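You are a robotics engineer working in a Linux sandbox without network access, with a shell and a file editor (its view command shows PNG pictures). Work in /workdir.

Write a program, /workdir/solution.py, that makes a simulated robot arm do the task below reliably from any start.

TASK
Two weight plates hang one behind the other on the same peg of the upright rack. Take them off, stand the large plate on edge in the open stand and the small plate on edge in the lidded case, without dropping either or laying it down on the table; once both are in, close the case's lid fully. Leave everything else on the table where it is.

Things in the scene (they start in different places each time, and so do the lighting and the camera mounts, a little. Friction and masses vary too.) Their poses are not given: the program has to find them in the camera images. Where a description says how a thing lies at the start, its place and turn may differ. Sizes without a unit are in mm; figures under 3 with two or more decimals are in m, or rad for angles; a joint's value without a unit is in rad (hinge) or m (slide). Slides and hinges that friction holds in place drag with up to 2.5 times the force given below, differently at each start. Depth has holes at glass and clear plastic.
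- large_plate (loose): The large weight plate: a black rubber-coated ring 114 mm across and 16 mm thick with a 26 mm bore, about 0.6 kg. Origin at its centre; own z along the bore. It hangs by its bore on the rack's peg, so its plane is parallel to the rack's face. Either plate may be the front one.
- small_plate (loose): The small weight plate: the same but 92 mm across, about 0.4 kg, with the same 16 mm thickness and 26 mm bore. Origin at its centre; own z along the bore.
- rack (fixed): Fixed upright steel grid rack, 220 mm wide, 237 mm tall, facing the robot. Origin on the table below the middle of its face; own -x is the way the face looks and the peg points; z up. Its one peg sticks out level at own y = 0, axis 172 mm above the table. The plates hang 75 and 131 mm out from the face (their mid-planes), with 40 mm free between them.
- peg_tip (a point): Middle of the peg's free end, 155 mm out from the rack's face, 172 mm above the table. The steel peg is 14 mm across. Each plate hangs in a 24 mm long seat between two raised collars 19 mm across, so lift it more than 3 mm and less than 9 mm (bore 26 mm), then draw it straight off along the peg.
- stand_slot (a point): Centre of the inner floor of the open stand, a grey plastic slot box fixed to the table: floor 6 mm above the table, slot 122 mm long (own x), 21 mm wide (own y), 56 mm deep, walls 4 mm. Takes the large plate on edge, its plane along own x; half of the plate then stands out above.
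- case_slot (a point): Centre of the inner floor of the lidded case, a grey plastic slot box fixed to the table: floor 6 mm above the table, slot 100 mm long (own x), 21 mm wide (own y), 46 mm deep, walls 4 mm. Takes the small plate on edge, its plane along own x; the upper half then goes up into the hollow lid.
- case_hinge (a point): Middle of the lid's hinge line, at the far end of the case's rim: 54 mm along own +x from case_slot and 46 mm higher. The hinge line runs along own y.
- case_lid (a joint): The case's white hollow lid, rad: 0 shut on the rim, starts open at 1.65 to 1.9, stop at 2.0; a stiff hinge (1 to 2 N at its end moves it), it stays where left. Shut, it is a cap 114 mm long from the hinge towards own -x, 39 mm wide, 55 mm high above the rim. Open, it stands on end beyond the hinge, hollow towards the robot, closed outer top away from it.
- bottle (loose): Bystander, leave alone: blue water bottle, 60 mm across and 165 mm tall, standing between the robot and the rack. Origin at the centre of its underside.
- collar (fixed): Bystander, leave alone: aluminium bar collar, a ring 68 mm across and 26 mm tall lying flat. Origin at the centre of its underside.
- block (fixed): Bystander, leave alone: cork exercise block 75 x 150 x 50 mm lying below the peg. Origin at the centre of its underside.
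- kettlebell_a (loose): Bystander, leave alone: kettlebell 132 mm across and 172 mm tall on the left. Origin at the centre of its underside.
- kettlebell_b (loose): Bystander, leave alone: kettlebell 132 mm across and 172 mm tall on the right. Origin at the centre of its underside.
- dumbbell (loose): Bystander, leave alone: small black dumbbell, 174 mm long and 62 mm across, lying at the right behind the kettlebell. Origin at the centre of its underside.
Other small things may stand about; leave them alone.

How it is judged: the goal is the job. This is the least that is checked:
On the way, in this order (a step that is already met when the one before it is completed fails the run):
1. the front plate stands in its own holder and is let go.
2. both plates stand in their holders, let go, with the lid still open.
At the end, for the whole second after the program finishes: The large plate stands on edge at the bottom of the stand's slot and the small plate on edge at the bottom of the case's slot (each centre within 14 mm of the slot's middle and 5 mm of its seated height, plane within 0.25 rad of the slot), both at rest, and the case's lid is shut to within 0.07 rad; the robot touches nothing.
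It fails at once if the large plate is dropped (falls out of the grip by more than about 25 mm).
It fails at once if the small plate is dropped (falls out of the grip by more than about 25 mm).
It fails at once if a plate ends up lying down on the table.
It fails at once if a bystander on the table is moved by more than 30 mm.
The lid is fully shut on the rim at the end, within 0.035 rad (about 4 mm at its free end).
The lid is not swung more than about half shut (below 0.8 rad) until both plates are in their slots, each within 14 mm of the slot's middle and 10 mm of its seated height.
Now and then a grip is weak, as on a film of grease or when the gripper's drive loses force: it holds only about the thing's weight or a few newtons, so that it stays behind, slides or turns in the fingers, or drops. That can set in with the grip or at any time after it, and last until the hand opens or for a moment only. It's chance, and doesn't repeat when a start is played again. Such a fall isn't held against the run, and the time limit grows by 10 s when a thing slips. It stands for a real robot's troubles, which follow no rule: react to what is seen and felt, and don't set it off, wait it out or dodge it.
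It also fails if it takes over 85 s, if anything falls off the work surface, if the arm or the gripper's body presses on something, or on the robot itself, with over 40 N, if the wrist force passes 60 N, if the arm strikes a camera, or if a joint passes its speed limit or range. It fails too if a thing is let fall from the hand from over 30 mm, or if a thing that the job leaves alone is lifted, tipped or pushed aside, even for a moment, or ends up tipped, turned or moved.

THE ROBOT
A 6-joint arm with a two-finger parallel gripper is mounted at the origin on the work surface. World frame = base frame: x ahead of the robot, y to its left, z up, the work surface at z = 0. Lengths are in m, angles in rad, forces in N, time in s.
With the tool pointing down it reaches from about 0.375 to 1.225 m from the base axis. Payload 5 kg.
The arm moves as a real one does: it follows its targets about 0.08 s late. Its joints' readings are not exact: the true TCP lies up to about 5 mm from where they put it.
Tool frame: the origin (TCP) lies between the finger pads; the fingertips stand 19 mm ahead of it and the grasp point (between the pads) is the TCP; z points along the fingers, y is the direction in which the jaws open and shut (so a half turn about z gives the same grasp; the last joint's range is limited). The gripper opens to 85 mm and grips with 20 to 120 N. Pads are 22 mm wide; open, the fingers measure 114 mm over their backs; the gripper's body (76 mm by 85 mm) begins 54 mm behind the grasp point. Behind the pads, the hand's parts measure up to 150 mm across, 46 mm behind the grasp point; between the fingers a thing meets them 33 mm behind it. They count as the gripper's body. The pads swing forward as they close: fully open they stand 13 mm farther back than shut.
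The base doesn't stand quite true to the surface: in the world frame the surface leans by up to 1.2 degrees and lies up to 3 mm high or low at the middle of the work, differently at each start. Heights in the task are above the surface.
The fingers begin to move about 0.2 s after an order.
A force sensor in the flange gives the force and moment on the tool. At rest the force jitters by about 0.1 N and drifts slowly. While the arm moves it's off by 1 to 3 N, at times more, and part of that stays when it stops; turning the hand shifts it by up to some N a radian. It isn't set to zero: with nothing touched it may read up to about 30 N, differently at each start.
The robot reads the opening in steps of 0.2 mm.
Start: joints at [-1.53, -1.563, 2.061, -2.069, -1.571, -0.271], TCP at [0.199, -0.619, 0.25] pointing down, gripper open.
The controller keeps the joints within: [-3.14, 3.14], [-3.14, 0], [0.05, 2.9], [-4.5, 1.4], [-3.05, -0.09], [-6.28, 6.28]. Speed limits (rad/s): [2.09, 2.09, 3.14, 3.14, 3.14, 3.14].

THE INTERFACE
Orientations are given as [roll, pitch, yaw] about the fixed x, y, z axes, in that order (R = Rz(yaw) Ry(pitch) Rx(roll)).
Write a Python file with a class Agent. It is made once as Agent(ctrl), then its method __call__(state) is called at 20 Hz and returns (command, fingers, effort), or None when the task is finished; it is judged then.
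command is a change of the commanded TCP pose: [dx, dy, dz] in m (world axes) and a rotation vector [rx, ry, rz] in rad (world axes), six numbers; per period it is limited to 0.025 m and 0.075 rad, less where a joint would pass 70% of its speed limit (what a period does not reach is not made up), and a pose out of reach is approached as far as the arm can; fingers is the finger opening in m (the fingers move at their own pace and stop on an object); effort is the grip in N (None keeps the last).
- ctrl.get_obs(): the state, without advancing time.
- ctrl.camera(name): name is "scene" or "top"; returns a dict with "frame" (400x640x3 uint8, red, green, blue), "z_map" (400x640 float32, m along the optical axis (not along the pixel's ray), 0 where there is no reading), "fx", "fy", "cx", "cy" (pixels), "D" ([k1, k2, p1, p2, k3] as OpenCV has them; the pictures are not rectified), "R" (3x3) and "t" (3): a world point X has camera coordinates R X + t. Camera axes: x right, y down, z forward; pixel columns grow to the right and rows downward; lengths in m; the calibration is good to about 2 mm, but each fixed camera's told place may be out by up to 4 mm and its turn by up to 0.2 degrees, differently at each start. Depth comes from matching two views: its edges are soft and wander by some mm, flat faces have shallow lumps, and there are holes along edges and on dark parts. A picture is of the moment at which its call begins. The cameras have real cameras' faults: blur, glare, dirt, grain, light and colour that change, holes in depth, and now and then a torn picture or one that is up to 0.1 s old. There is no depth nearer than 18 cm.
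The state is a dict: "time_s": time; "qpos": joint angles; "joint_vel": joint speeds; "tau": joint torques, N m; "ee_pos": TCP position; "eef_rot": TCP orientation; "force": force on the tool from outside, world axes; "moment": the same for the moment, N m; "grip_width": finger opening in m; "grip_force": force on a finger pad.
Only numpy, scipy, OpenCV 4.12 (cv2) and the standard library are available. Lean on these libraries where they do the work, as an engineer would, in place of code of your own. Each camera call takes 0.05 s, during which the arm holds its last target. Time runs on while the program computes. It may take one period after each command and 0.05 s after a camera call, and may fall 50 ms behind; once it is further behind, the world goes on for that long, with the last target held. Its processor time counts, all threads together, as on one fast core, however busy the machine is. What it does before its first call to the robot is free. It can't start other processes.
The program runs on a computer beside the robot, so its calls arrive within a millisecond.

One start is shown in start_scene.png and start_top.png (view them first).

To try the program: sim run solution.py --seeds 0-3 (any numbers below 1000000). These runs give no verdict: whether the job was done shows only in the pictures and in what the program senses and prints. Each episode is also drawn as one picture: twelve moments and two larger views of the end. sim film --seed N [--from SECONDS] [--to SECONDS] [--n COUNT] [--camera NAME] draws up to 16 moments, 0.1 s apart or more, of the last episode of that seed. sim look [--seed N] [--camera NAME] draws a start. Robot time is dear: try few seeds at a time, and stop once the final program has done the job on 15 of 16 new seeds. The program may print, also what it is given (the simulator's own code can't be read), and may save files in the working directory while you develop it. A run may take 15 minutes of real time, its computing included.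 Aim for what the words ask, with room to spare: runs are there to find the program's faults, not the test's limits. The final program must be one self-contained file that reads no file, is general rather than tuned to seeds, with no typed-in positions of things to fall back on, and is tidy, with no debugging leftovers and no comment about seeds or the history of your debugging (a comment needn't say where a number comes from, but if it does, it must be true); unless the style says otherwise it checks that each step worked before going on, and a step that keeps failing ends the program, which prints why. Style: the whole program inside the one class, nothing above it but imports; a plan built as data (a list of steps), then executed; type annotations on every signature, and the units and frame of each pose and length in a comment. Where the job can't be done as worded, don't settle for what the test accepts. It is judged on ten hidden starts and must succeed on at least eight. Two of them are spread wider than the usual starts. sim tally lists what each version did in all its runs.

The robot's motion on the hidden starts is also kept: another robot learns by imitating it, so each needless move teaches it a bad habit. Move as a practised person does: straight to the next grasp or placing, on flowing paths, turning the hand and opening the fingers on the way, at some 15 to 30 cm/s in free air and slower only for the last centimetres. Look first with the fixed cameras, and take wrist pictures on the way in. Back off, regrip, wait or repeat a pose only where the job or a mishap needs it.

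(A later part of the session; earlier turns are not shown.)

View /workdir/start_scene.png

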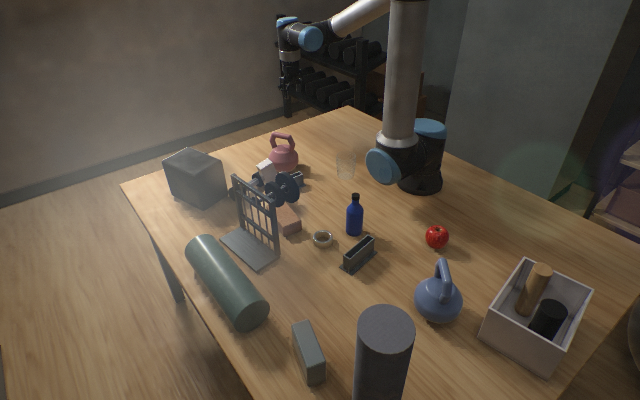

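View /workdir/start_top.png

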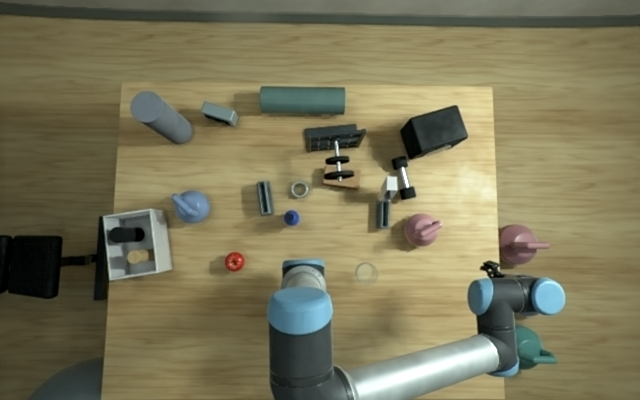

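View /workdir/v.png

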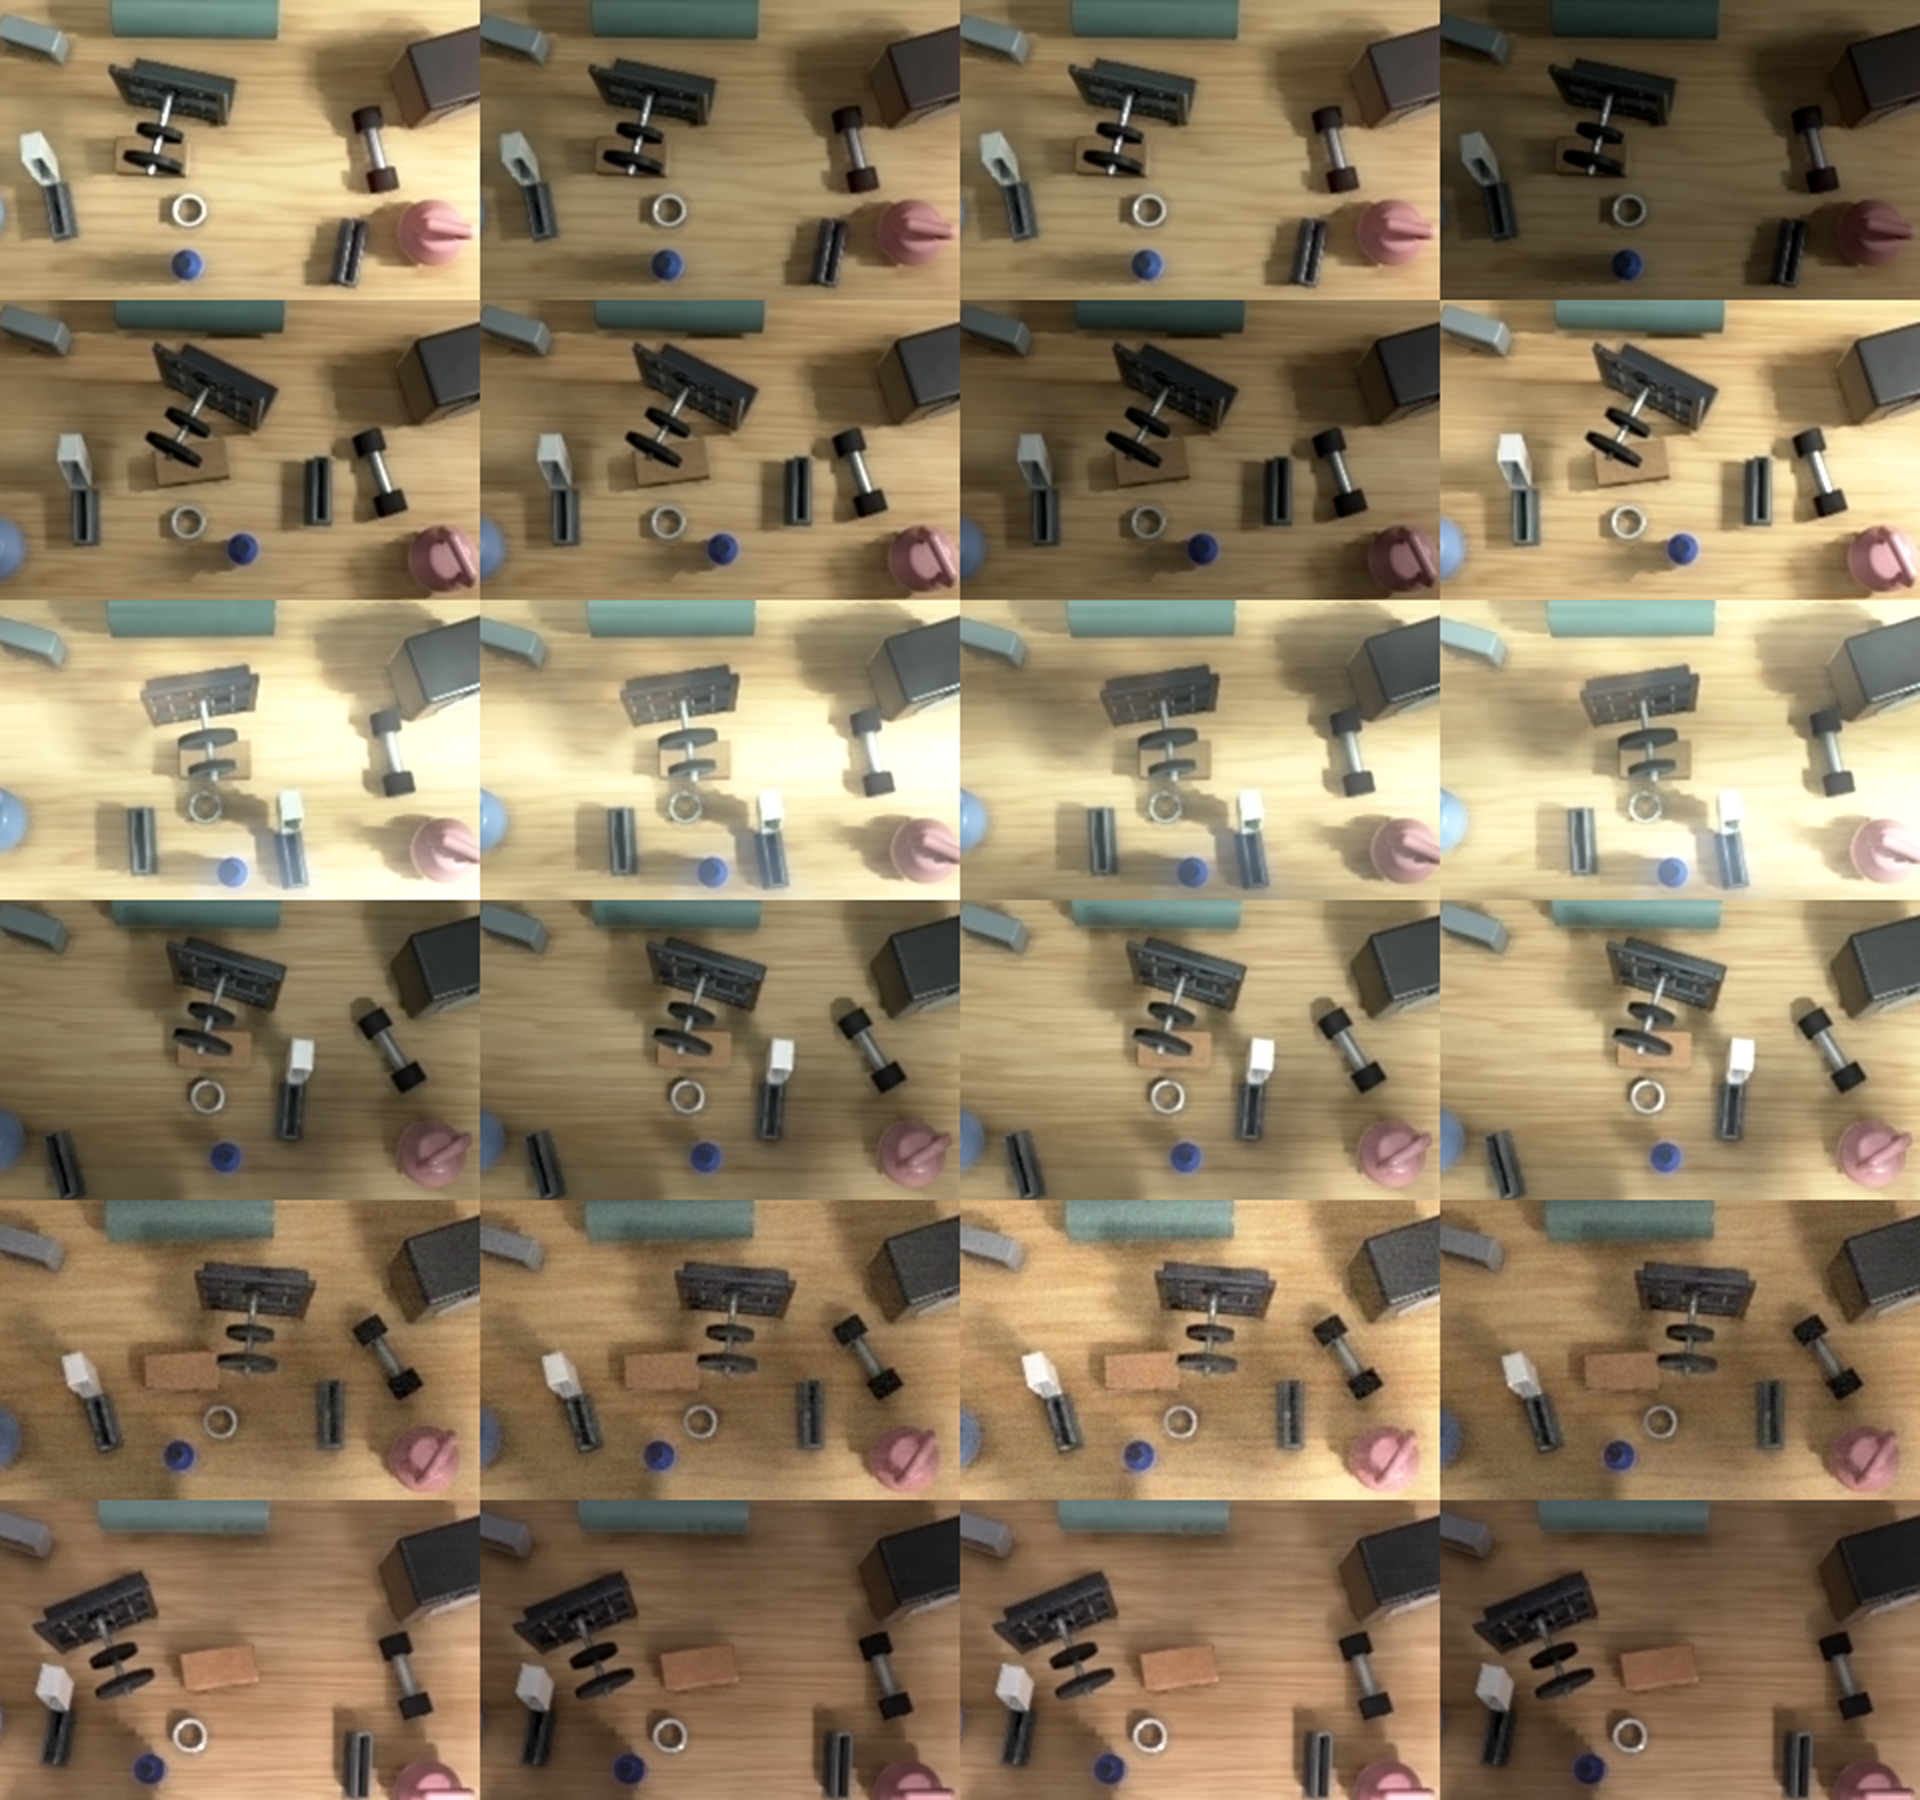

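```bash
cd /workdir; cat > per.py <<'E'
from typing import Any, Callable, Iterator, Optional
import cv2
import numpy as np
from scipy.optimize import least_squares
from scipy.spatial.transform import Rotation

class Agent:
    CELL = 0.004
    AREA = (0.25, 1.05, -0.62, 0.62)
    MIDDLE = 0.62
    THICK = 0.016
    RADIUS = {"large": 0.057, "small": 0.046}
    SEATS = (0.131, 0.075)
    PEG_Z = 0.172
    PEG_LENGTH = 0.155
    HANG = 0.006
    SLOT = {"stand": (0.122, 0.062), "case": (0.100, 0.052)}
    SLOT_WIDTH = 0.021
    WALL = 0.004
    FLOOR = 0.006
    HINGE = np.array([0.054, 0.0, 0.052])
    LID = (0.114, 0.039, 0.055)
    FLANGE = [0.004,0.010,0.003]
    RACK = [0.012,0.1,0.11,0.008]
    BLUR = 0.8

    def look(self, name, count):
        shots = [self.ctrl.camera(name) for _ in range(count)]
        view = dict(shots[0])
        frames = [s["frame"].astype(np.float32) for s in shots]
        frames = [f * (128.0 / f[::4, ::4].mean()) for f in frames]
        view["frame"] = np.sort(frames, axis=0)[count // 2] if count!=3 else np.maximum(np.minimum(frames[0],frames[1]),np.minimum(np.maximum(frames[0],frames[1]),frames[2]))
        depths = np.array([s["z_map"] for s in shots])
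        view["z_map"] = depths.sum(0) / np.maximum((depths > 0).sum(0), 1)
        view["K"] = np.array([[view["fx"], 0, view["cx"]], [0, view["fy"], view["cy"]], [0, 0, 1]])
        view["eye"] = -view["R"].T @ view["t"]
        return view

    def cloud(self, view, stride=1):
        depth = view["z_map"][::stride, ::stride]
        rows, cols = np.nonzero(depth)
        pixels = stride * np.column_stack([cols, rows]).astype(np.float32)
        rays = cv2.undistortPoints(pixels[:, None], view["K"], view["D"])[:, 0]
        return (np.column_stack([rays, np.ones(len(rays))]) * depth[rows, cols, None] - view["t"]) @ view["R"]

    def fit_plane(self, view):
        points = self.cloud(view, 4)
        x0, x1, y0, y1 = self.AREA
        points = points[(points[:, 0] > x0) & (points[:, 0] < x1) & (points[:, 1] > y0) & (points[:, 1] < y1)]
        basis = np.column_stack([points[:, 0] - self.MIDDLE, points[:, 1], np.ones(len(points))])
        plane = np.zeros(3)
        for band in (0.03, 0.015, 0.01, 0.008):
            near = np.abs(points[:, 2] - basis @ plane) < band
            plane = np.linalg.lstsq(basis[near], points[near, 2], rcond=None)[0]
        return plane

    def find_table(self, views):
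        planes = [self.fit_plane(v) for v in views]
        sx, sy, h = np.mean(planes, axis=0)
        self.table = self.frame((self.MIDDLE, 0, 0.15 * h), (sy, -sx, 0)) @ self.frame((-self.MIDDLE, 0, 0))
        for view, plane in zip(views, planes):
            view["z_map"] = view["z_map"] * (view["eye"][2] - 0.15 * h) / (view["eye"][2] - plane[2])

    @staticmethod
    def frame(origin=(0, 0, 0), turn=(0, 0, 0)):
        pose = np.eye(4)
        pose[:3, :3] = cv2.Rodrigues(np.array(turn, float))[0]
        pose[:3, 3] = origin
        return pose

    @staticmethod
    def apply(pose, points):
        return np.asarray(points) @ pose[:3, :3].T + pose[:3, 3]

    def on_table(self, place):
        return self.table @ self.frame((place[0], place[1], 0), (0, 0, place[2]))

    def height_map(self, view):
        points = self.apply(np.linalg.inv(self.table), self.cloud(view))
        x0, x1, y0, y1 = self.AREA
        heights = np.full((round((x1 - x0) / self.CELL), round((y1 - y0) / self.CELL)), -1, np.float32)
        cells = np.rint((points[:, :2] - (x0, y0)) / self.CELL).astype(int)
        inside = ((cells >= 0) & (cells < heights.shape)).all(1)
        np.maximum.at(heights, tuple(cells[inside].T), points[inside, 2].astype(np.float32))
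        return np.where(heights > -1, heights, cv2.dilate(heights, np.ones((3, 3))))

    def match(self, heights, terms, reach, taken=None):
        """terms: (low, high, x0, x1, half width, weight)"""
        n = round(reach / self.CELL)
        gx, gy = np.mgrid[-n:n + 1, -n:n + 1] * self.CELL
        bands = {t[:2]: ((heights > t[0]) & (heights < t[1])).astype(np.float32) for t in terms}
        best, place = -np.inf, None
        for yaw in np.arange(-0.9, 0.91, 0.1):
            x, y = np.cos(yaw) * gx + np.sin(yaw) * gy, np.cos(yaw) * gy - np.sin(yaw) * gx
            score = np.zeros_like(heights)
            for band, image in bands.items():
                kernel = np.zeros(gx.shape, np.float32)
                for _, _, x0, x1, y0, y1, weight in (t for t in terms if t[:2] == band):
                    patch = (x > x0) & (x < x1) & (np.abs(y) >= y0) & (np.abs(y) < y1)
                    kernel += weight * patch / patch.sum()
                score += cv2.filter2D(image, -1, kernel, borderType=cv2.BORDER_CONSTANT)
            if taken is not None:
                i, j = np.rint((taken[:2] - self.AREA[::2]) / self.CELL).astype(int)
                cv2.circle(score, (int(j), int(i)), round(0.08 / self.CELL), -9.0, -1)
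            _, top, _, (j, i) = cv2.minMaxLoc(score)
            if top > best:
                best, place = top, np.array([self.AREA[0] + i * self.CELL, self.AREA[2] + j * self.CELL, yaw])
        return place, best

    def coarse(self, heights):
        tall, low, raised, lid = (0.185, 0.26), (0.02, 0.07), (0.02, 9.0), (0.13, 0.185)
        rack = self.match(heights, [
            (*tall, 0.07, 0.086, 0, 0.11, 1), (*tall, -0.008, 0.008, 0, 0.04, 0.5), (*tall, -0.064, -0.048, 0, 0.04, 0.5),
            (*tall, -0.07, 0.05, 0.07, 0.11, -1), (*tall, 0.025, 0.055, 0.015, 0.07, -1), (*tall, -0.11, -0.08, 0, 0.07, -1)], 0.14)
        def box(h):
            return [(*low, -h, h, 0, 0.015, 1), (*raised, -h, h, 0.026, 0.042, -1), (*raised, -h - 0.026, -h - 0.01, 0, 0.02, -0.5)]
        case = self.match(heights, box(0.054) + [(*lid, 0.075, 0.12, 0, 0.016, 1)], 0.125)
        stand = self.match(heights, box(0.065) + [(*raised, 0.075, 0.091, 0, 0.02, -0.5)], 0.1, case[0])
        rack[0][:2] += 0.075 * np.array([np.cos(rack[0][2]), np.sin(rack[0][2])])
        return rack, case, stand

    @staticmethod
    def prism(outline, z0, z1):
        """faces: bottom, sides..., top; outline ccw"""
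        low, high = (np.column_stack([outline, np.full(len(outline), z)]) for z in (z0, z1))
        sides = np.stack([low, np.roll(low, -1, 0), np.roll(high, -1, 0), high], axis=1)
        return [low[::-1], *sides, high]

    @staticmethod
    def rectangle(x0, x1, half):
        return np.array([(x0, -half), (x1, -half), (x1, half), (x0, half)])

    def hollow_box(self, length, width, height, floor):
        outer = self.prism(self.rectangle(-length / 2, length / 2, width / 2), 0, height)
        inner = self.prism(self.rectangle(self.WALL - length / 2, length / 2 - self.WALL, width / 2 - self.WALL), floor, height)
        a, b = outer[-1], inner[-1]
        rim = np.stack([a, np.roll(a, -1, 0), np.roll(b, -1, 0), b], axis=1)
        return [[f[::-1]] for f in inner[:-1]] + [[f] for f in outer[:-1]] + [list(rim)]

    def holder_model(self, holder):
        length, height = self.SLOT[holder]
        length, width = length + 2 * self.WALL, self.SLOT_WIDTH + 2 * self.WALL
        fx,fy,fz=self.FLANGE
        foot = self.prism(self.rectangle(-length / 2 - fx, length / 2 + fx, width / 2 + fy), 0, fz)
        box=self.hollow_box(length, width, height, self.FLOOR)
        for g in box[5:10]: g[0][:,2]=np.maximum(g[0][:,2],fz)
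        return [foot] + box

    def lid_model(self):
        length, width, height = self.LID
        pose = self.frame((-length / 2, 0, height), (np.pi, 0, 0))
        return [[self.apply(pose, f) for f in g] for g in self.hollow_box(length, width, height, self.WALL)]

    def disc(self, radius, x0, x1, z, n):
        angle = np.linspace(0, 2 * np.pi, n, endpoint=False)
        faces = self.prism(radius * np.column_stack([np.cos(angle), np.sin(angle)]), x0, x1)
        return [f[:, [2, 0, 1]] + (0, 0, z) for f in faces]

    def rack_model(self, order):
        t,bx,by,bz=self.RACK
        model = [self.prism(self.rectangle(0, bx, by), 0, bz)]
        model += [[f] for f in self.prism(self.rectangle(0, t, 0.11), 0, 0.237)]
        start = 0
        for plate, seat in zip(order[::-1], self.SEATS[::-1]):
            model.append(self.disc(0.007, -seat + self.THICK / 2, -start, self.PEG_Z, 8))
            faces = self.disc(self.RADIUS[plate], -seat - self.THICK / 2, -seat + self.THICK / 2, self.PEG_Z - self.HANG, 24)
            model += [[faces[0], faces[-1]], faces[1:-1]]
            start = seat + self.THICK / 2
        return model + [self.disc(0.007, -self.PEG_LENGTH, -start, self.PEG_Z, 8)]

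    def project(self, view, points):
        p = points @ view["R"].T + view["t"]
        p = p[:, :2] / p[:, 2:]
        r2=(p**2).sum(1,keepdims=True); k1,k2,p1,p2,k3=view["D"]
        return p*(1+r2*(k1+r2*(k2+r2*k3)))*(view["fx"],view["fy"])+(view["cx"],view["cy"])

    def fit(self, view, models, poses, guess, steps, rounds=(1.6,0.0),its=4):
        """models: list of models; poses(params) -> list of 4x4."""
        fine = 5
        labels = [k for k, g in enumerate(g for m in models for g in m) for _ in g]
        faces = [f for m in models for g in m for f in g]
        corners = [np.vstack([f for g in m for f in g]) for m in models]
        ends = np.cumsum([len(f) for f in faces]); starts=np.r_[0,ends[:-1]]
        third = starts + np.maximum((ends-starts)//3,1)
        count = labels[-1] + 1
        def outline(params):
            return self.project(view, np.vstack([self.apply(p, c) for p, c in zip(poses(params), corners)]))
        first = outline(guess)
        low = np.maximum(np.floor(first.min(0)).astype(int) - 7, 0)
        high = np.minimum(np.ceil(first.max(0)).astype(int) + 8, view["frame"].shape[1::-1])
        picture = view["frame"][low[1]:high[1], low[0]:high[0]]
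        h, w = picture.shape[:2]
        def paint(params):
            px = (outline(params) - low + 0.5) * fine - 0.5
            a, b = px[third] - px[starts], px[ends - 1] - px[starts]
            canvas = np.full((h * fine, w * fine), count, np.uint8)
            px = np.rint(px * 16).astype(np.int32)
            for k in np.nonzero(a[:, 0] * b[:, 1] < a[:, 1] * b[:, 0])[0]:
                cv2.fillConvexPoly(canvas, px[starts[k]:ends[k]], labels[k], cv2.LINE_8, 4)
            return canvas
        cell=((np.arange(h*fine)//fine)[:,None]*w+np.arange(w*fine)//fine)*(count+1)
        def cover(params, blur):
            share=np.bincount((cell+paint(params)).ravel(),minlength=h*w*(count+1)).reshape(h,w,-1).astype(np.float32)/fine**2
            return cv2.GaussianBlur(share,(0,0),blur)
        params = np.array(guess, float)
        for extra in rounds:
          blur=np.hypot(extra,self.BLUR)
          target = cv2.GaussianBlur(picture,(0,0),extra) if extra else picture
          for it in range(its):
            share = cover(params, blur)
            clear = (share[...,-1] > 0.97).astype(np.float32)+1e-6
            back = cv2.GaussianBlur(target*clear[...,None],(0,0),1.5)/cv2.GaussianBlur(clear,(0,0),1.5)[...,None]
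            used = share[...,-1] < 0.99
            def shown(share,colours): return share[used][:,:-1]@colours+share[used][:,-1:]*back[used]
            A=share[used][:,:-1]; B=target[used]-share[used][:,-1:]*back[used]
            prior=target[share[...,-1]<0.5].mean(0)
            colours=np.linalg.solve(A.T@A+0.05*np.eye(count),A.T@B+0.05*prior)
            res=B-A@colours
            size=np.linalg.norm(res,axis=1)
            weight=1/np.sqrt(1+(size/(2*np.median(size)))**2)
            J=np.array([(shown(cover(params+d,blur),colours)-shown(cover(params-d,blur),colours))/2 for d in np.diag(steps)])
            Q=np.linalg.solve(A.T@A+0.05*np.eye(count),A.T)
            J=J-A@(Q@J)
            J=(J*weight[:,None]).reshape(len(steps),-1).T
            move=np.linalg.lstsq(J,(res*weight[:,None]).ravel(),rcond=None)[0]
            params+=np.clip(move,-5,5)*steps
            if np.abs(move).max()<(0.5 if extra else 0.1): break
        out=picture.copy(); out[used]=shown(share,colours)
        self.dbg=(picture,out)
        return params, float(np.sqrt((res**2).mean())/target[used].std(0).mean())

    def lid_pose(self, case, angle):
        return case @ self.frame(self.HINGE, (0, angle, 0))
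E
cat > tp.py <<'E'
import pickle,time,sys,numpy as np,cv2
from per import Agent
np.set_printoptions(precision=3,suppress=True,linewidth=200)
cv2.setNumThreads(1)
class C:
    def __init__(s,k): s.d=pickle.load(open(f'data/s{k}.pkl','rb'));s.i=0
    def camera(s,n): s.i+=1; return s.d[n][s.i%4]
def tile(a):
    o=[]
    for p in a.dbg:
        t=np.zeros((90,90,3));p=p[:90,:90];t[:p.shape[0],:p.shape[1]]=p;o.append(t)
    return np.hstack(o)
if __name__=='__main__':
  rows=[];out={}
  for s in range(20):
    a=Agent();a.ctrl=C(s);t=time.process_time()
    top=a.look('top',3);sc=a.look('scene',1);a.find_table([top,sc]);H=a.height_map(top);t1=time.process_time()
    r,c,st=a.coarse(H);t2=time.process_time()
    S=np.array([.001,.001,.015])
    fs=a.fit(top,[a.holder_model('stand')],lambda p:[a.on_table(p)],st[0],S);T=[tile(a)]
    fc=a.fit(top,[a.holder_model('case'),a.lid_model()],lambda p:[a.on_table(p),a.lid_pose(a.on_table(p),p[3])],np.r_[c[0],1.78],np.r_[S,.015]);T+=[tile(a)]
    fr=[];TT=[]
    for o in (('large','small'),('small','large')):
        fr.append(a.fit(top,[a.rack_model(o)],lambda p:[a.on_table(p)],r[0],S));TT.append(tile(a))
    k=int(fr[1][1]<fr[0][1]);T.append(TT[k])
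    print(s,np.array([r[1],c[1],st[1]]),fs[0],fs[0]-st[0],'%.2f'%fs[1],fc[0],fc[0][:3]-c[0],'%.2f'%fc[1],k,fr[k][0],fr[k][0]-r[0],np.array([f[1] for f in fr]),np.array([t1-t,t2-t1,time.process_time()-t2]))
    out[s]=(fs[0],fc[0],fr[k][0],k)
    rows.append(np.hstack(T))
  pickle.dump(out,open('fits.pkl','wb'))
  cv2.imwrite('v.png',cv2.resize(np.vstack(rows[:6])[...,::-1].clip(0,255).astype(np.uint8),None,fx=3.5,fy=3.5,interpolation=cv2.INTER_CUBIC))
E
export OPENBLAS_NUM_THREADS=1; python3 tp.py
```

View /workdir/v.png

```text
0 [1.331 1.771 0.875] [ 0.498  0.233 -0.159] [-0.004 -0.007  0.041] 0.31 [ 0.489 -0.345  0.092  1.706] [-0.005  0.003 -0.008] 0.18 0 [ 0.712  0.049 -0.094] [-0.001 -0.003  0.006] [0.423 0.443] [0.058 0.36  0.126]
1 [1.396 1.697 0.79 ] [ 0.345 -0.295 -0.302] [-0.001  0.005 -0.002] 0.26 [ 0.438  0.256 -0.142  1.678] [-0.    -0.004 -0.042] 0.20 1 [0.617 0.084 0.367] [-0.005  0.005  0.067] [0.557 0.525] [0.052 0.35  0.158]
2 [1.246 1.622 0.761] [ 0.485  0.209 -0.197] [-0.005 -0.007  0.003] 0.31 [ 0.429 -0.208  0.194  1.652] [ 0.003  0.004 -0.006] 0.15 1 [ 0.7   -0.068  0.04 ] [-0.001 -0.004  0.04 ] [0.482 0.45 ] [0.049 0.354 0.147]
3 [1.262 1.516 0.944] [0.459 0.216 0.129] [-0.003 -0.004  0.029] 0.24 [ 0.472 -0.134  0.107  1.702] [-0.006 -0.002  0.007] 0.19 1 [ 0.696  0.069 -0.057] [-0.004  0.     0.043] [0.483 0.442] [0.047 0.36  0.148]
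4 [1.473 1.573 0.808] [ 0.408 -0.299 -0.187] [0.002 0.005 0.013] 0.34 [0.487 0.298 0.228 1.813] [-0.007 -0.006  0.028] 0.27 0 [ 0.692  0.062 -0.211] [-0.004 -0.003 -0.011] [0.498 0.543] [0.05  0.35  0.158]
5 [1.447 1.856 0.878] [ 0.43  -0.291  0.191] [ 0.004  0.009 -0.009] 0.34 [ 0.49   0.238 -0.309  1.681] [ 0.    -0.002 -0.009] 0.15 1 [ 0.672 -0.152 -0.545] [-0.004 -0.004 -0.045] [0.535 0.506] [0.044 0.353 0.142]
6 [1.333 1.483 0.902] [0.489 0.238 0.195] [-0.009 -0.006 -0.005] 0.38 [ 0.387 -0.28   0.206  1.763] [-0.003  0.     0.006] 0.13 1 [ 0.697 -0.002  0.247] [-0.005 -0.    -0.053] [0.566 0.511] [0.045 0.355 0.161]
7 [1.193 1.597 0.806] [ 0.528 -0.231 -0.002] [-0.002  0.001 -0.002] 0.22 [0.464 0.242 0.067 1.884] [-0.01  -0.006 -0.033] 0.23 0 [ 0.698 -0.003 -0.449] [0.002 0.005 0.051] [0.462 0.527] [0.048 0.354 0.158]
8 [1.354 1.503 0.885] [ 0.401  0.195 -0.263] [-0.001 -0.005  0.037] 0.28 [ 0.456 -0.257 -0.261  1.826] [-0.01   0.003  0.039] 0.13 1 [0.67  0.01  0.207] [-0.001 -0.001  0.007] [0.486 0.472] [0.05  0.354 0.133]
9 [1.407 1.786 0.905] [ 0.354 -0.325  0.03 ] [0.004 0.007 0.03 ] 0.31 [ 0.47   0.215 -0.12   1.802] [-0.008 -0.005  0.08 ] 0.19 1 [ 0.703  0.013 -0.048] [-0.002 -0.003 -0.048] [0.503 0.476] [0.052 0.351 0.151]
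10 [1.465 1.817 0.784] [0.421 0.2   0.211] [-0.005 -0.004  0.011] 0.32 [ 0.42  -0.297 -0.048  1.85 ] [-0.014  0.003 -0.048] 0.17 1 [ 0.689  0.111 -0.184] [-0.003  0.001  0.016] [0.563 0.542] [0.051 0.357 0.15 ]
11 [1.448 1.508 0.719] [0.417 0.127 0.07 ] [-0.005 -0.005 -0.03 ] 0.41 [ 0.381 -0.18   0.142  1.694] [-0.001 -0.     0.042] 0.19 1 [ 0.677 -0.002  0.153] [-0.003 -0.001 -0.047] [0.516 0.49 ] [0.047 0.353 0.138]
12 [1.17  1.826 0.915] [ 0.372 -0.335 -0.061] [-0.002  0.005  0.139] 0.27 [ 0.426  0.275 -0.158  1.695] [-0.004 -0.005  0.042] 0.13 0 [0.638 0.173 0.394] [-0.001 -0.004 -0.006] [0.492 0.535] [0.05  0.349 0.158]
13 [1.406 1.72  0.905] [ 0.403  0.308 -0.079] [ 0.001 -0.012  0.021] 0.35 [ 0.417 -0.356  0.238  1.792] [-0.009  0.004 -0.062] 0.18 0 [ 0.71  -0.055 -0.279] [0.004 0.003 0.021] [0.488 0.512] [0.048 0.352 0.134]
14 [1.358 1.776 0.901] [ 0.472 -0.329 -0.067] [-0.002  0.007 -0.067] 0.39 [0.426 0.284 0.283 1.714] [-0.004 -0.004 -0.017] 0.20 1 [ 0.707 -0.032 -0.176] [-0.002 -0.004 -0.076] [0.489 0.471] [0.05  0.349 0.164]
15 [1.313 1.495 0.907] [0.351 0.286 0.309] [-0.007 -0.01   0.009] 0.36 [ 0.469 -0.176 -0.069  1.675] [-0.001  0.     0.031] 0.15 0 [ 0.709 -0.034 -0.276] [-0.005  0.001  0.024] [0.512 0.56 ] [0.045 0.353 0.161]
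16 [1.239 1.627 0.788] [ 0.477 -0.263 -0.031] [-0.001  0.001  0.069] 0.31 [0.471 0.206 0.25  1.663] [-0.003 -0.006  0.05 ] 0.16 0 [ 0.695 -0.106 -0.111] [-0.002 -0.002 -0.011] [0.526 0.544] [0.049 0.353 0.141]
17 [1.423 1.627 0.837] [ 0.419 -0.234  0.196] [-0.003  0.002 -0.004] 0.18 [ 0.426  0.18  -0.313  1.699] [-0.004 -0.    -0.013] 0.14 0 [0.7   0.08  0.334] [ 0.001 -0.01  -0.066] [0.444 0.494] [0.047 0.356 0.167]
18 [1.315 1.555 0.79 ] [ 0.359 -0.313  0.05 ] [0.005 0.007 0.05 ] 0.36 [0.508 0.225 0.145 1.735] [-0.002 -0.007  0.045] 0.22 0 [ 0.707 -0.086  0.189] [-0.001  0.003 -0.011] [0.479 0.509] [0.057 0.359 0.166]
19 [1.357 1.611 0.882] [ 0.377 -0.342  0.127] [-0.005  0.006  0.027] 0.23 [0.477 0.338 0.089 1.859] [-0.009 -0.006 -0.011] 0.19 0 [ 0.705  0.054 -0.169] [0.001 0.005 0.031] [0.455 0.518] [0.043 0.363 0.158]
```

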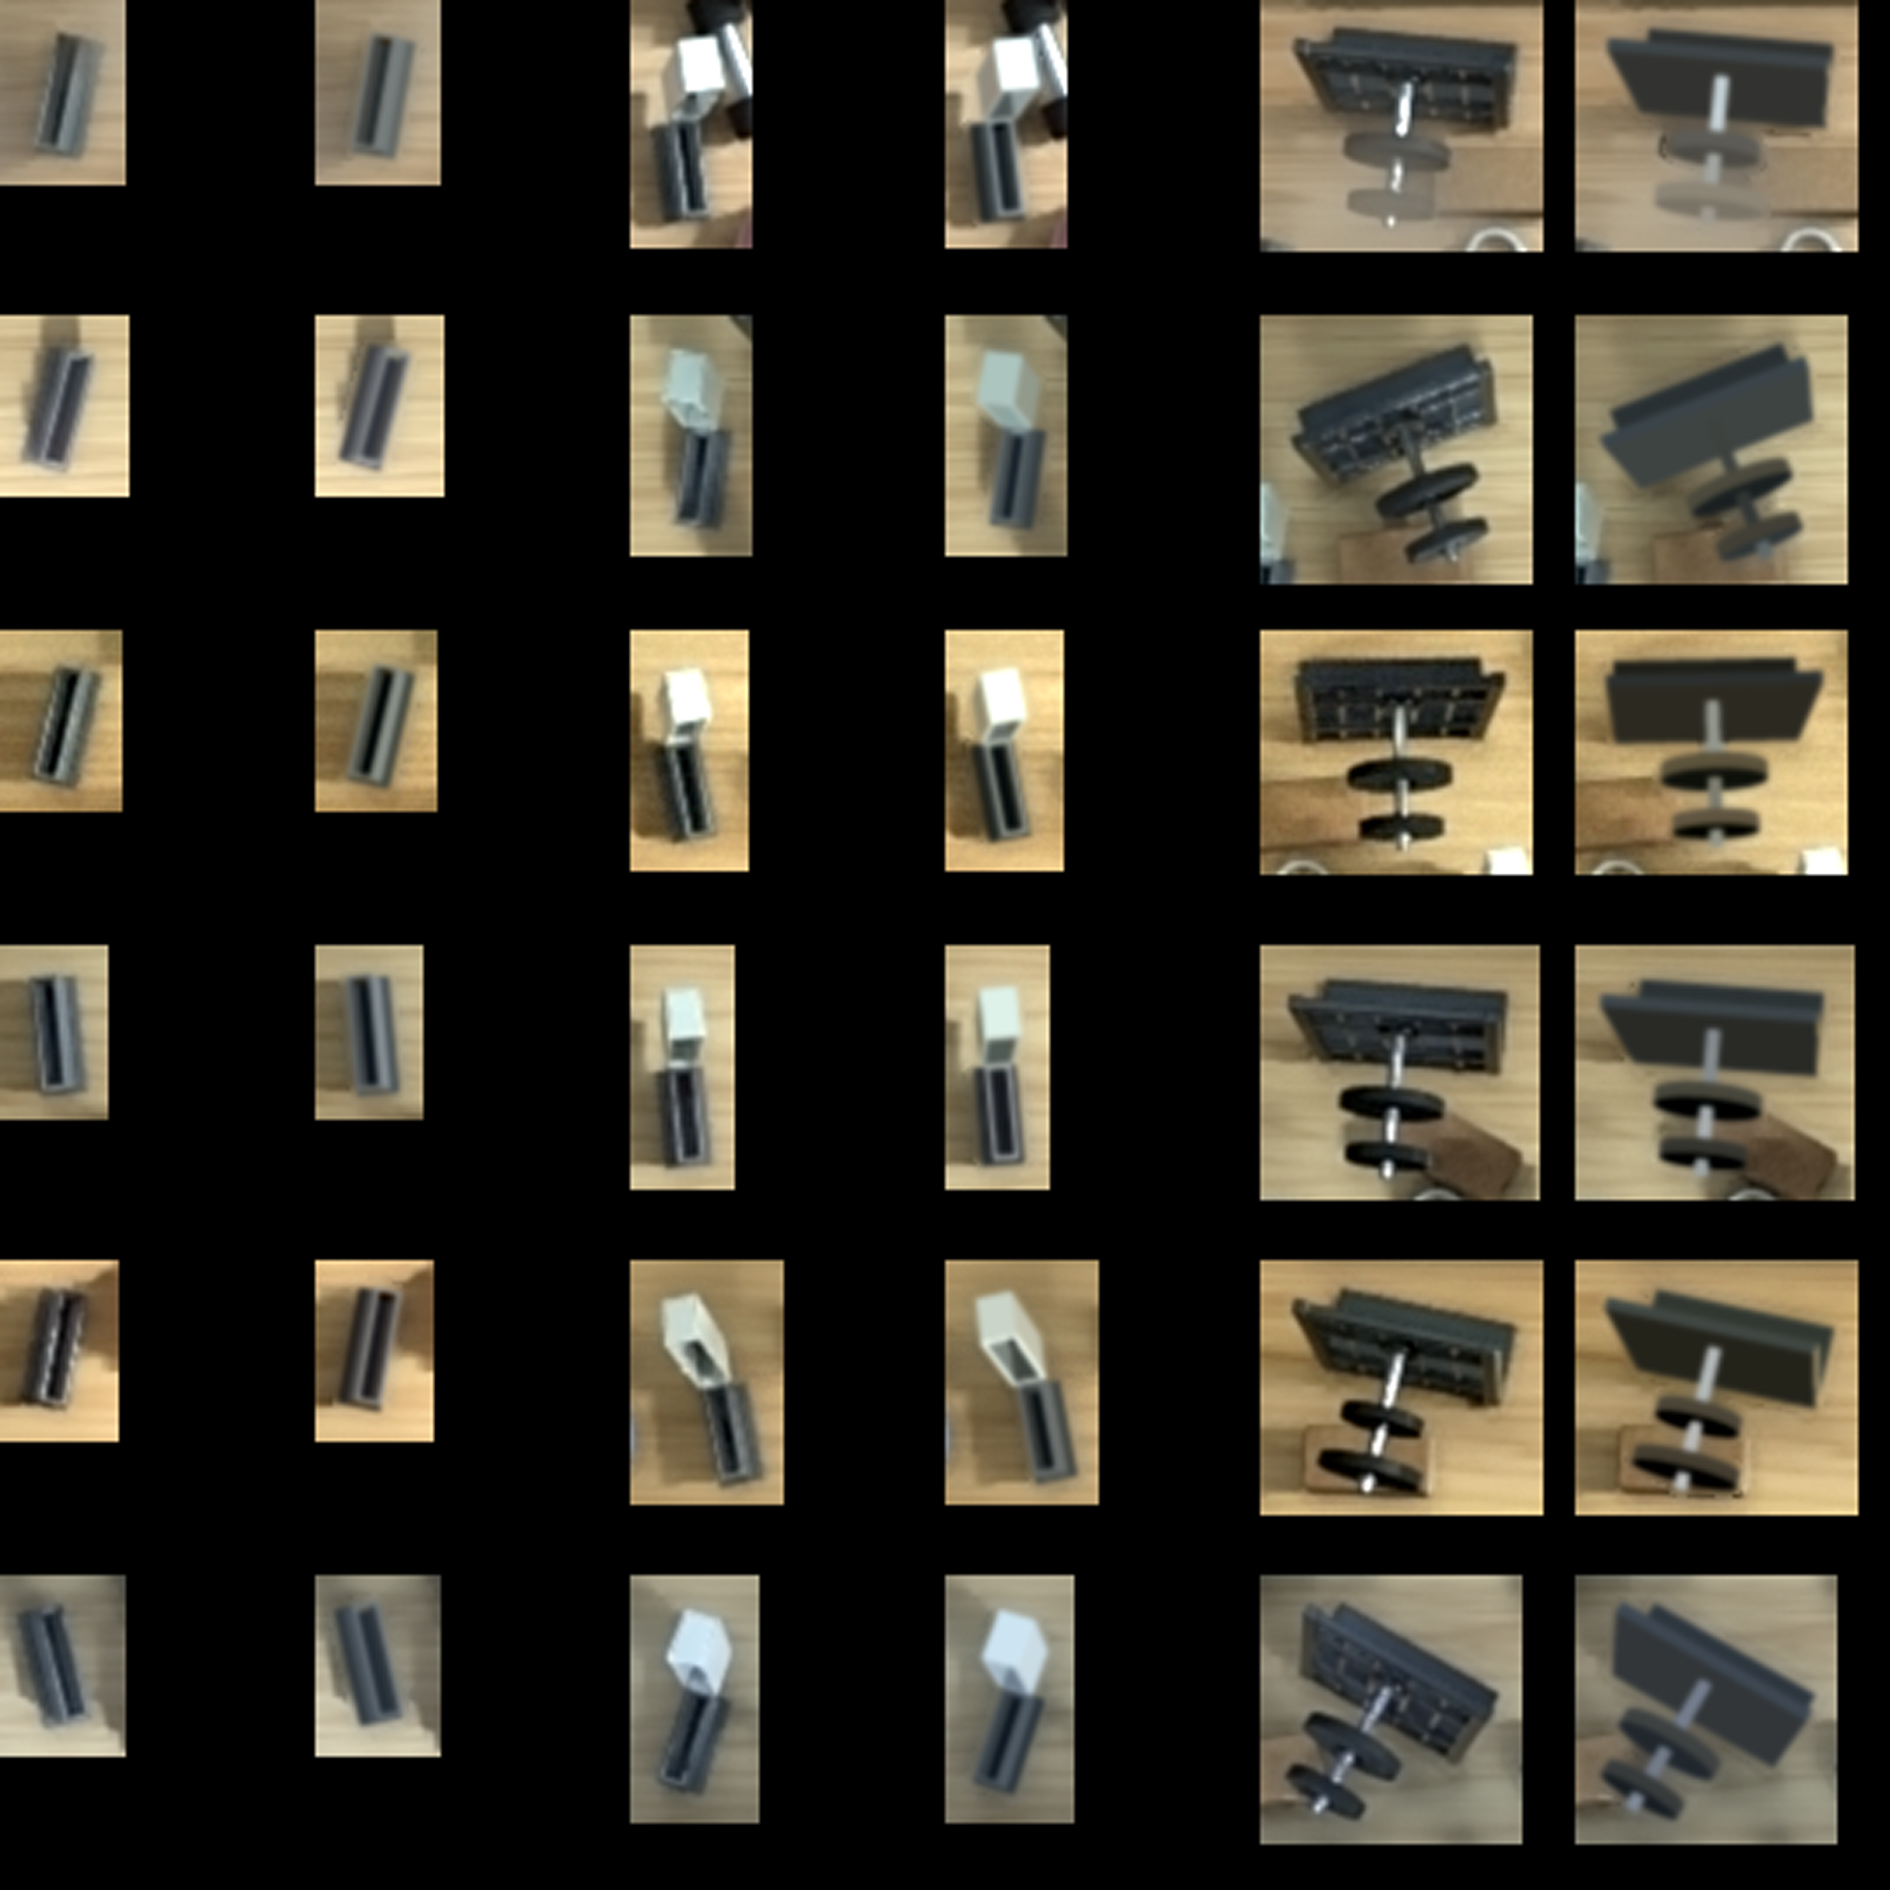

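```bash
cd /workdir; cat > tune.py <<'E'
from tp import *
F=pickle.load(open('fits.pkl','rb'))
AA=[]
for s in range(20):
    a=Agent();a.ctrl=C(s);a.top=a.look('top',3);a.sc=a.look('scene',3);a.find_table([a.top,a.sc]);AA.append(a)
S=np.array([.001,.001,.015])
def hold(cam):
    r=[];P=[]
    for s,a in enumerate(AA):
        v=getattr(a,cam)
        if cam=='top' or F[s][0][1]>0:
            p,e=a.fit(v,[a.holder_model('stand')],lambda p:[a.on_table(p)],F[s][0],S,its=5);r.append(e)
        if cam=='top' or F[s][1][1]>0:
            p,e=a.fit(v,[a.holder_model('case'),a.lid_model()],lambda p:[a.on_table(p),a.lid_pose(a.on_table(p),p[3])],F[s][1],np.r_[S,.015],its=5);r.append(e)
    return np.exp(np.mean(np.log(r)))
for b in (.4,.55,.7,.9):
    Agent.BLUR=b;print(b,hold('top'),hold('sc'))
Agent.BLUR=.6
for f in ([.004,.01,.003],[0,.01,.003],[.002,.01,.003],[.006,.01,.003],[.008,.01,.003],[.004,.008,.003],[.004,.012,.003],[.004,.014,.003],[.004,.01,.001],[.004,.01,.006]):
    Agent.FLANGE=f;print(f,hold('top'),hold('sc'))
E
export OPENBLAS_NUM_THREADS=1; python3 tune.py; python3 - <<'E'
import pickle,numpy as np,cv2
def crop(s,n,u,v,r=60,k=8):
    d=pickle.load(open(f'data/s{s}.pkl','rb'))
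    im=np.mean([q['frame'] for q in d[n]],axis=0)[v-r:v+r,u-r:u+r,::-1]
    im=(im/np.percentile(im,99)).clip(0,1)**.7*255
    return cv2.resize(im.astype(np.uint8),None,fx=k,fy=k,interpolation=cv2.INTER_CUBIC)
def S(s,x,y): return crop(s,'scene',int(130+(x-490*(s%4))/1.4),int(100+(y-336*(s//4))/1.4))
cv2.imwrite('v.png',np.hstack([S(1,740,195),S(7,1690,525)]))
E
```

View /workdir/v.png

```text
0.4 0.2746298045604039 0.24249939287786254
0.55 0.24873538876603032 0.24292653571812706
0.7 0.2349998970405833 0.2540918694536135
0.9 0.231855055512296 0.26854130029543216
[0.004, 0.01, 0.003] 0.24302293534862707 0.2455806924688544
[0, 0.01, 0.003] 0.2574984182297173 0.2582014479202194
[0.002, 0.01, 0.003] 0.24799833353911566 0.24798094601734322
[0.006, 0.01, 0.003] 0.2523737216588382 0.254757104428873
[0.008, 0.01, 0.003] 0.26934254870748936 0.2681236838123025
[0.004, 0.008, 0.003] 0.2568017979793599 0.2536710863670966
[0.004, 0.012, 0.003] 0.2370992522724696 0.2355574404584953
[0.004, 0.014, 0.003] 0.2528057922076844 0.23159444039952423
[0.004, 0.01, 0.001] 0.24383562836489064 0.24584607588747945
[0.004, 0.01, 0.006] 0.24259725218830253 0.2513197470046627
```

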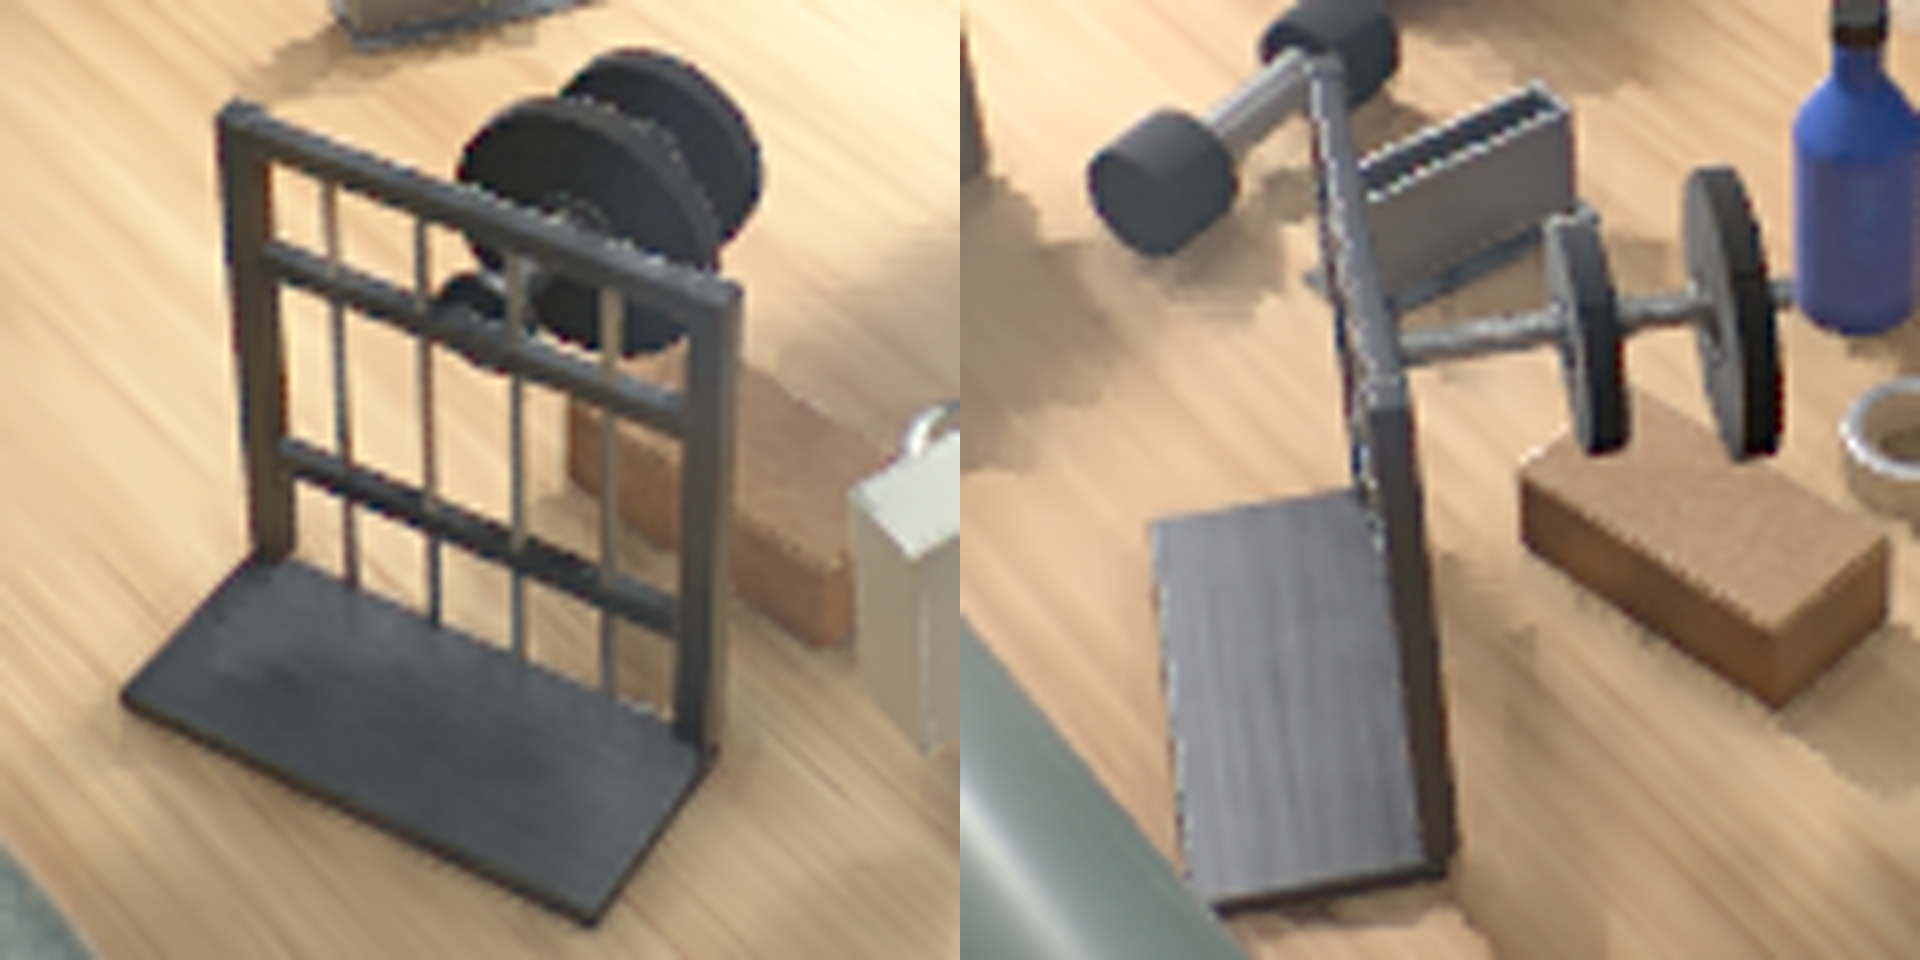

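```bash
cd /workdir; python3 - <<'E'
s=open('per.py').read()
a=s.index("    def rack_model");b=s.index("    def project")
s=s[:a]+'''    def rack_model(self, order, eye):
        t,bx,by,bz,pw,bt,b1,b2,bh,x0,top=self.RACK
        parts = []
        def beam(x0,x1,y0,y1,z0,z1): return self.prism(self.rectangle(x0,x1,(y1-y0)/2)+(0,(y0+y1)/2),z0,z1)
        bars=[beam(x0,bt,pw-.11,.11-pw,z-bh/2,z+bh/2) for z in (b1,b2,top-bh/2)]
        posts=[beam(x0,t,y,y+pw,0,0.237) for y in (-.11,.11-pw)]
        if eye[1]<0: posts=posts[::-1]
        parts.append((0,[sum(bars,[])]+[[f] for p in posts for f in p]))
        start = 0
        for plate, seat in zip(order[::-1], self.SEATS[::-1]):
            parts.append((-seat+0.02,[self.disc(0.007, -seat + self.THICK / 2, -start, self.PEG_Z, 8)]))
            faces = self.disc(self.RADIUS[plate], -seat - self.THICK / 2, -seat + self.THICK / 2, self.PEG_Z - self.HANG, 24)
            parts.append((-seat,[faces]))
            start = seat + self.THICK / 2
        parts.append((-self.PEG_LENGTH,[self.disc(0.007, -self.PEG_LENGTH, -start, self.PEG_Z, 8)]))
        parts.sort(key=lambda p:-abs(p[0]-eye[0]))
        return [beam(x0,bx,-by,by,0,bz)]+[g for _,p in parts for g in p]

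'''+s[b:]
s=s.replace("RACK = [0.012,0.1,0.11,0.008]","RACK = [0.016,0.11,0.11,0.008,0.018,0.012,0.07,0.172,0.012,0.0,0.235]").replace("[0.004,0.010,0.003]","[0.004,0.012,0.003]").replace("BLUR = 0.8","BLUR = 0.7")
open('per.py','w').write(s)
E
cat > tune.py <<'E'
from tp import *
F=pickle.load(open('fits.pkl','rb'));F[0]=F[0][:3]+(1,)
AA=[]
for s in range(20):
    a=Agent();a.ctrl=C(s);a.top=a.look('top',3);a.sc=a.look('scene',3);a.find_table([a.top,a.sc]);AA.append(a)
S=np.array([.001,.001,.015]);O=(('large','small'),('small','large'))
def rk(s,v,g,k=None,**kw):
    a=AA[s];eye=a.apply(np.linalg.inv(a.on_table(g)),v['eye'])
    return a.fit(v,[a.rack_model(O[F[s][3] if k is None else k],eye)],lambda p:[a.on_table(p)],g,S,**kw)
if __name__=='__main__':
  G={(s,c):rk(s,getattr(AA[s],c),F[s][2])[0] for s in range(20) for c in('top','sc')}
  def cost():
    return np.mean([np.log(rk(s,getattr(AA[s],c),G[s,c],rounds=(0,),its=2)[1]) for s in range(0,20,2) for c in('top','sc')])
  best=cost()
  for st in (.004,.002,.001):
    for i in range(11):
        for sg in(1,-1):
            while True:
                Agent.RACK[i]+=sg*st;c=cost()
                if c<best-1e-4:best=c
                else: Agent.RACK[i]-=sg*st;break
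    G={k:rk(k[0],getattr(AA[k[0]],k[1]),g)[0] for k,g in G.items()};best=cost()
    print(best,np.array(Agent.RACK)*1000,flush=True)
E
export OPENBLAS_NUM_THREADS=1; time python3 tune.py
```

```text
-0.6831499301331554 [ 20. 106. 110.   8.  14.  12.  66. 168.  12.   4. 235.]
-0.6893775035428875 [ 20. 106. 110.  10.  14.  14.  68. 172.  12.   4. 235.]
-0.6894601628983064 [ 20. 106. 110.  10.  14.  14.  69. 171.  12.   4. 235.]

real	0m46.175s
user	0m44.286s
sys	0m1.796s
```

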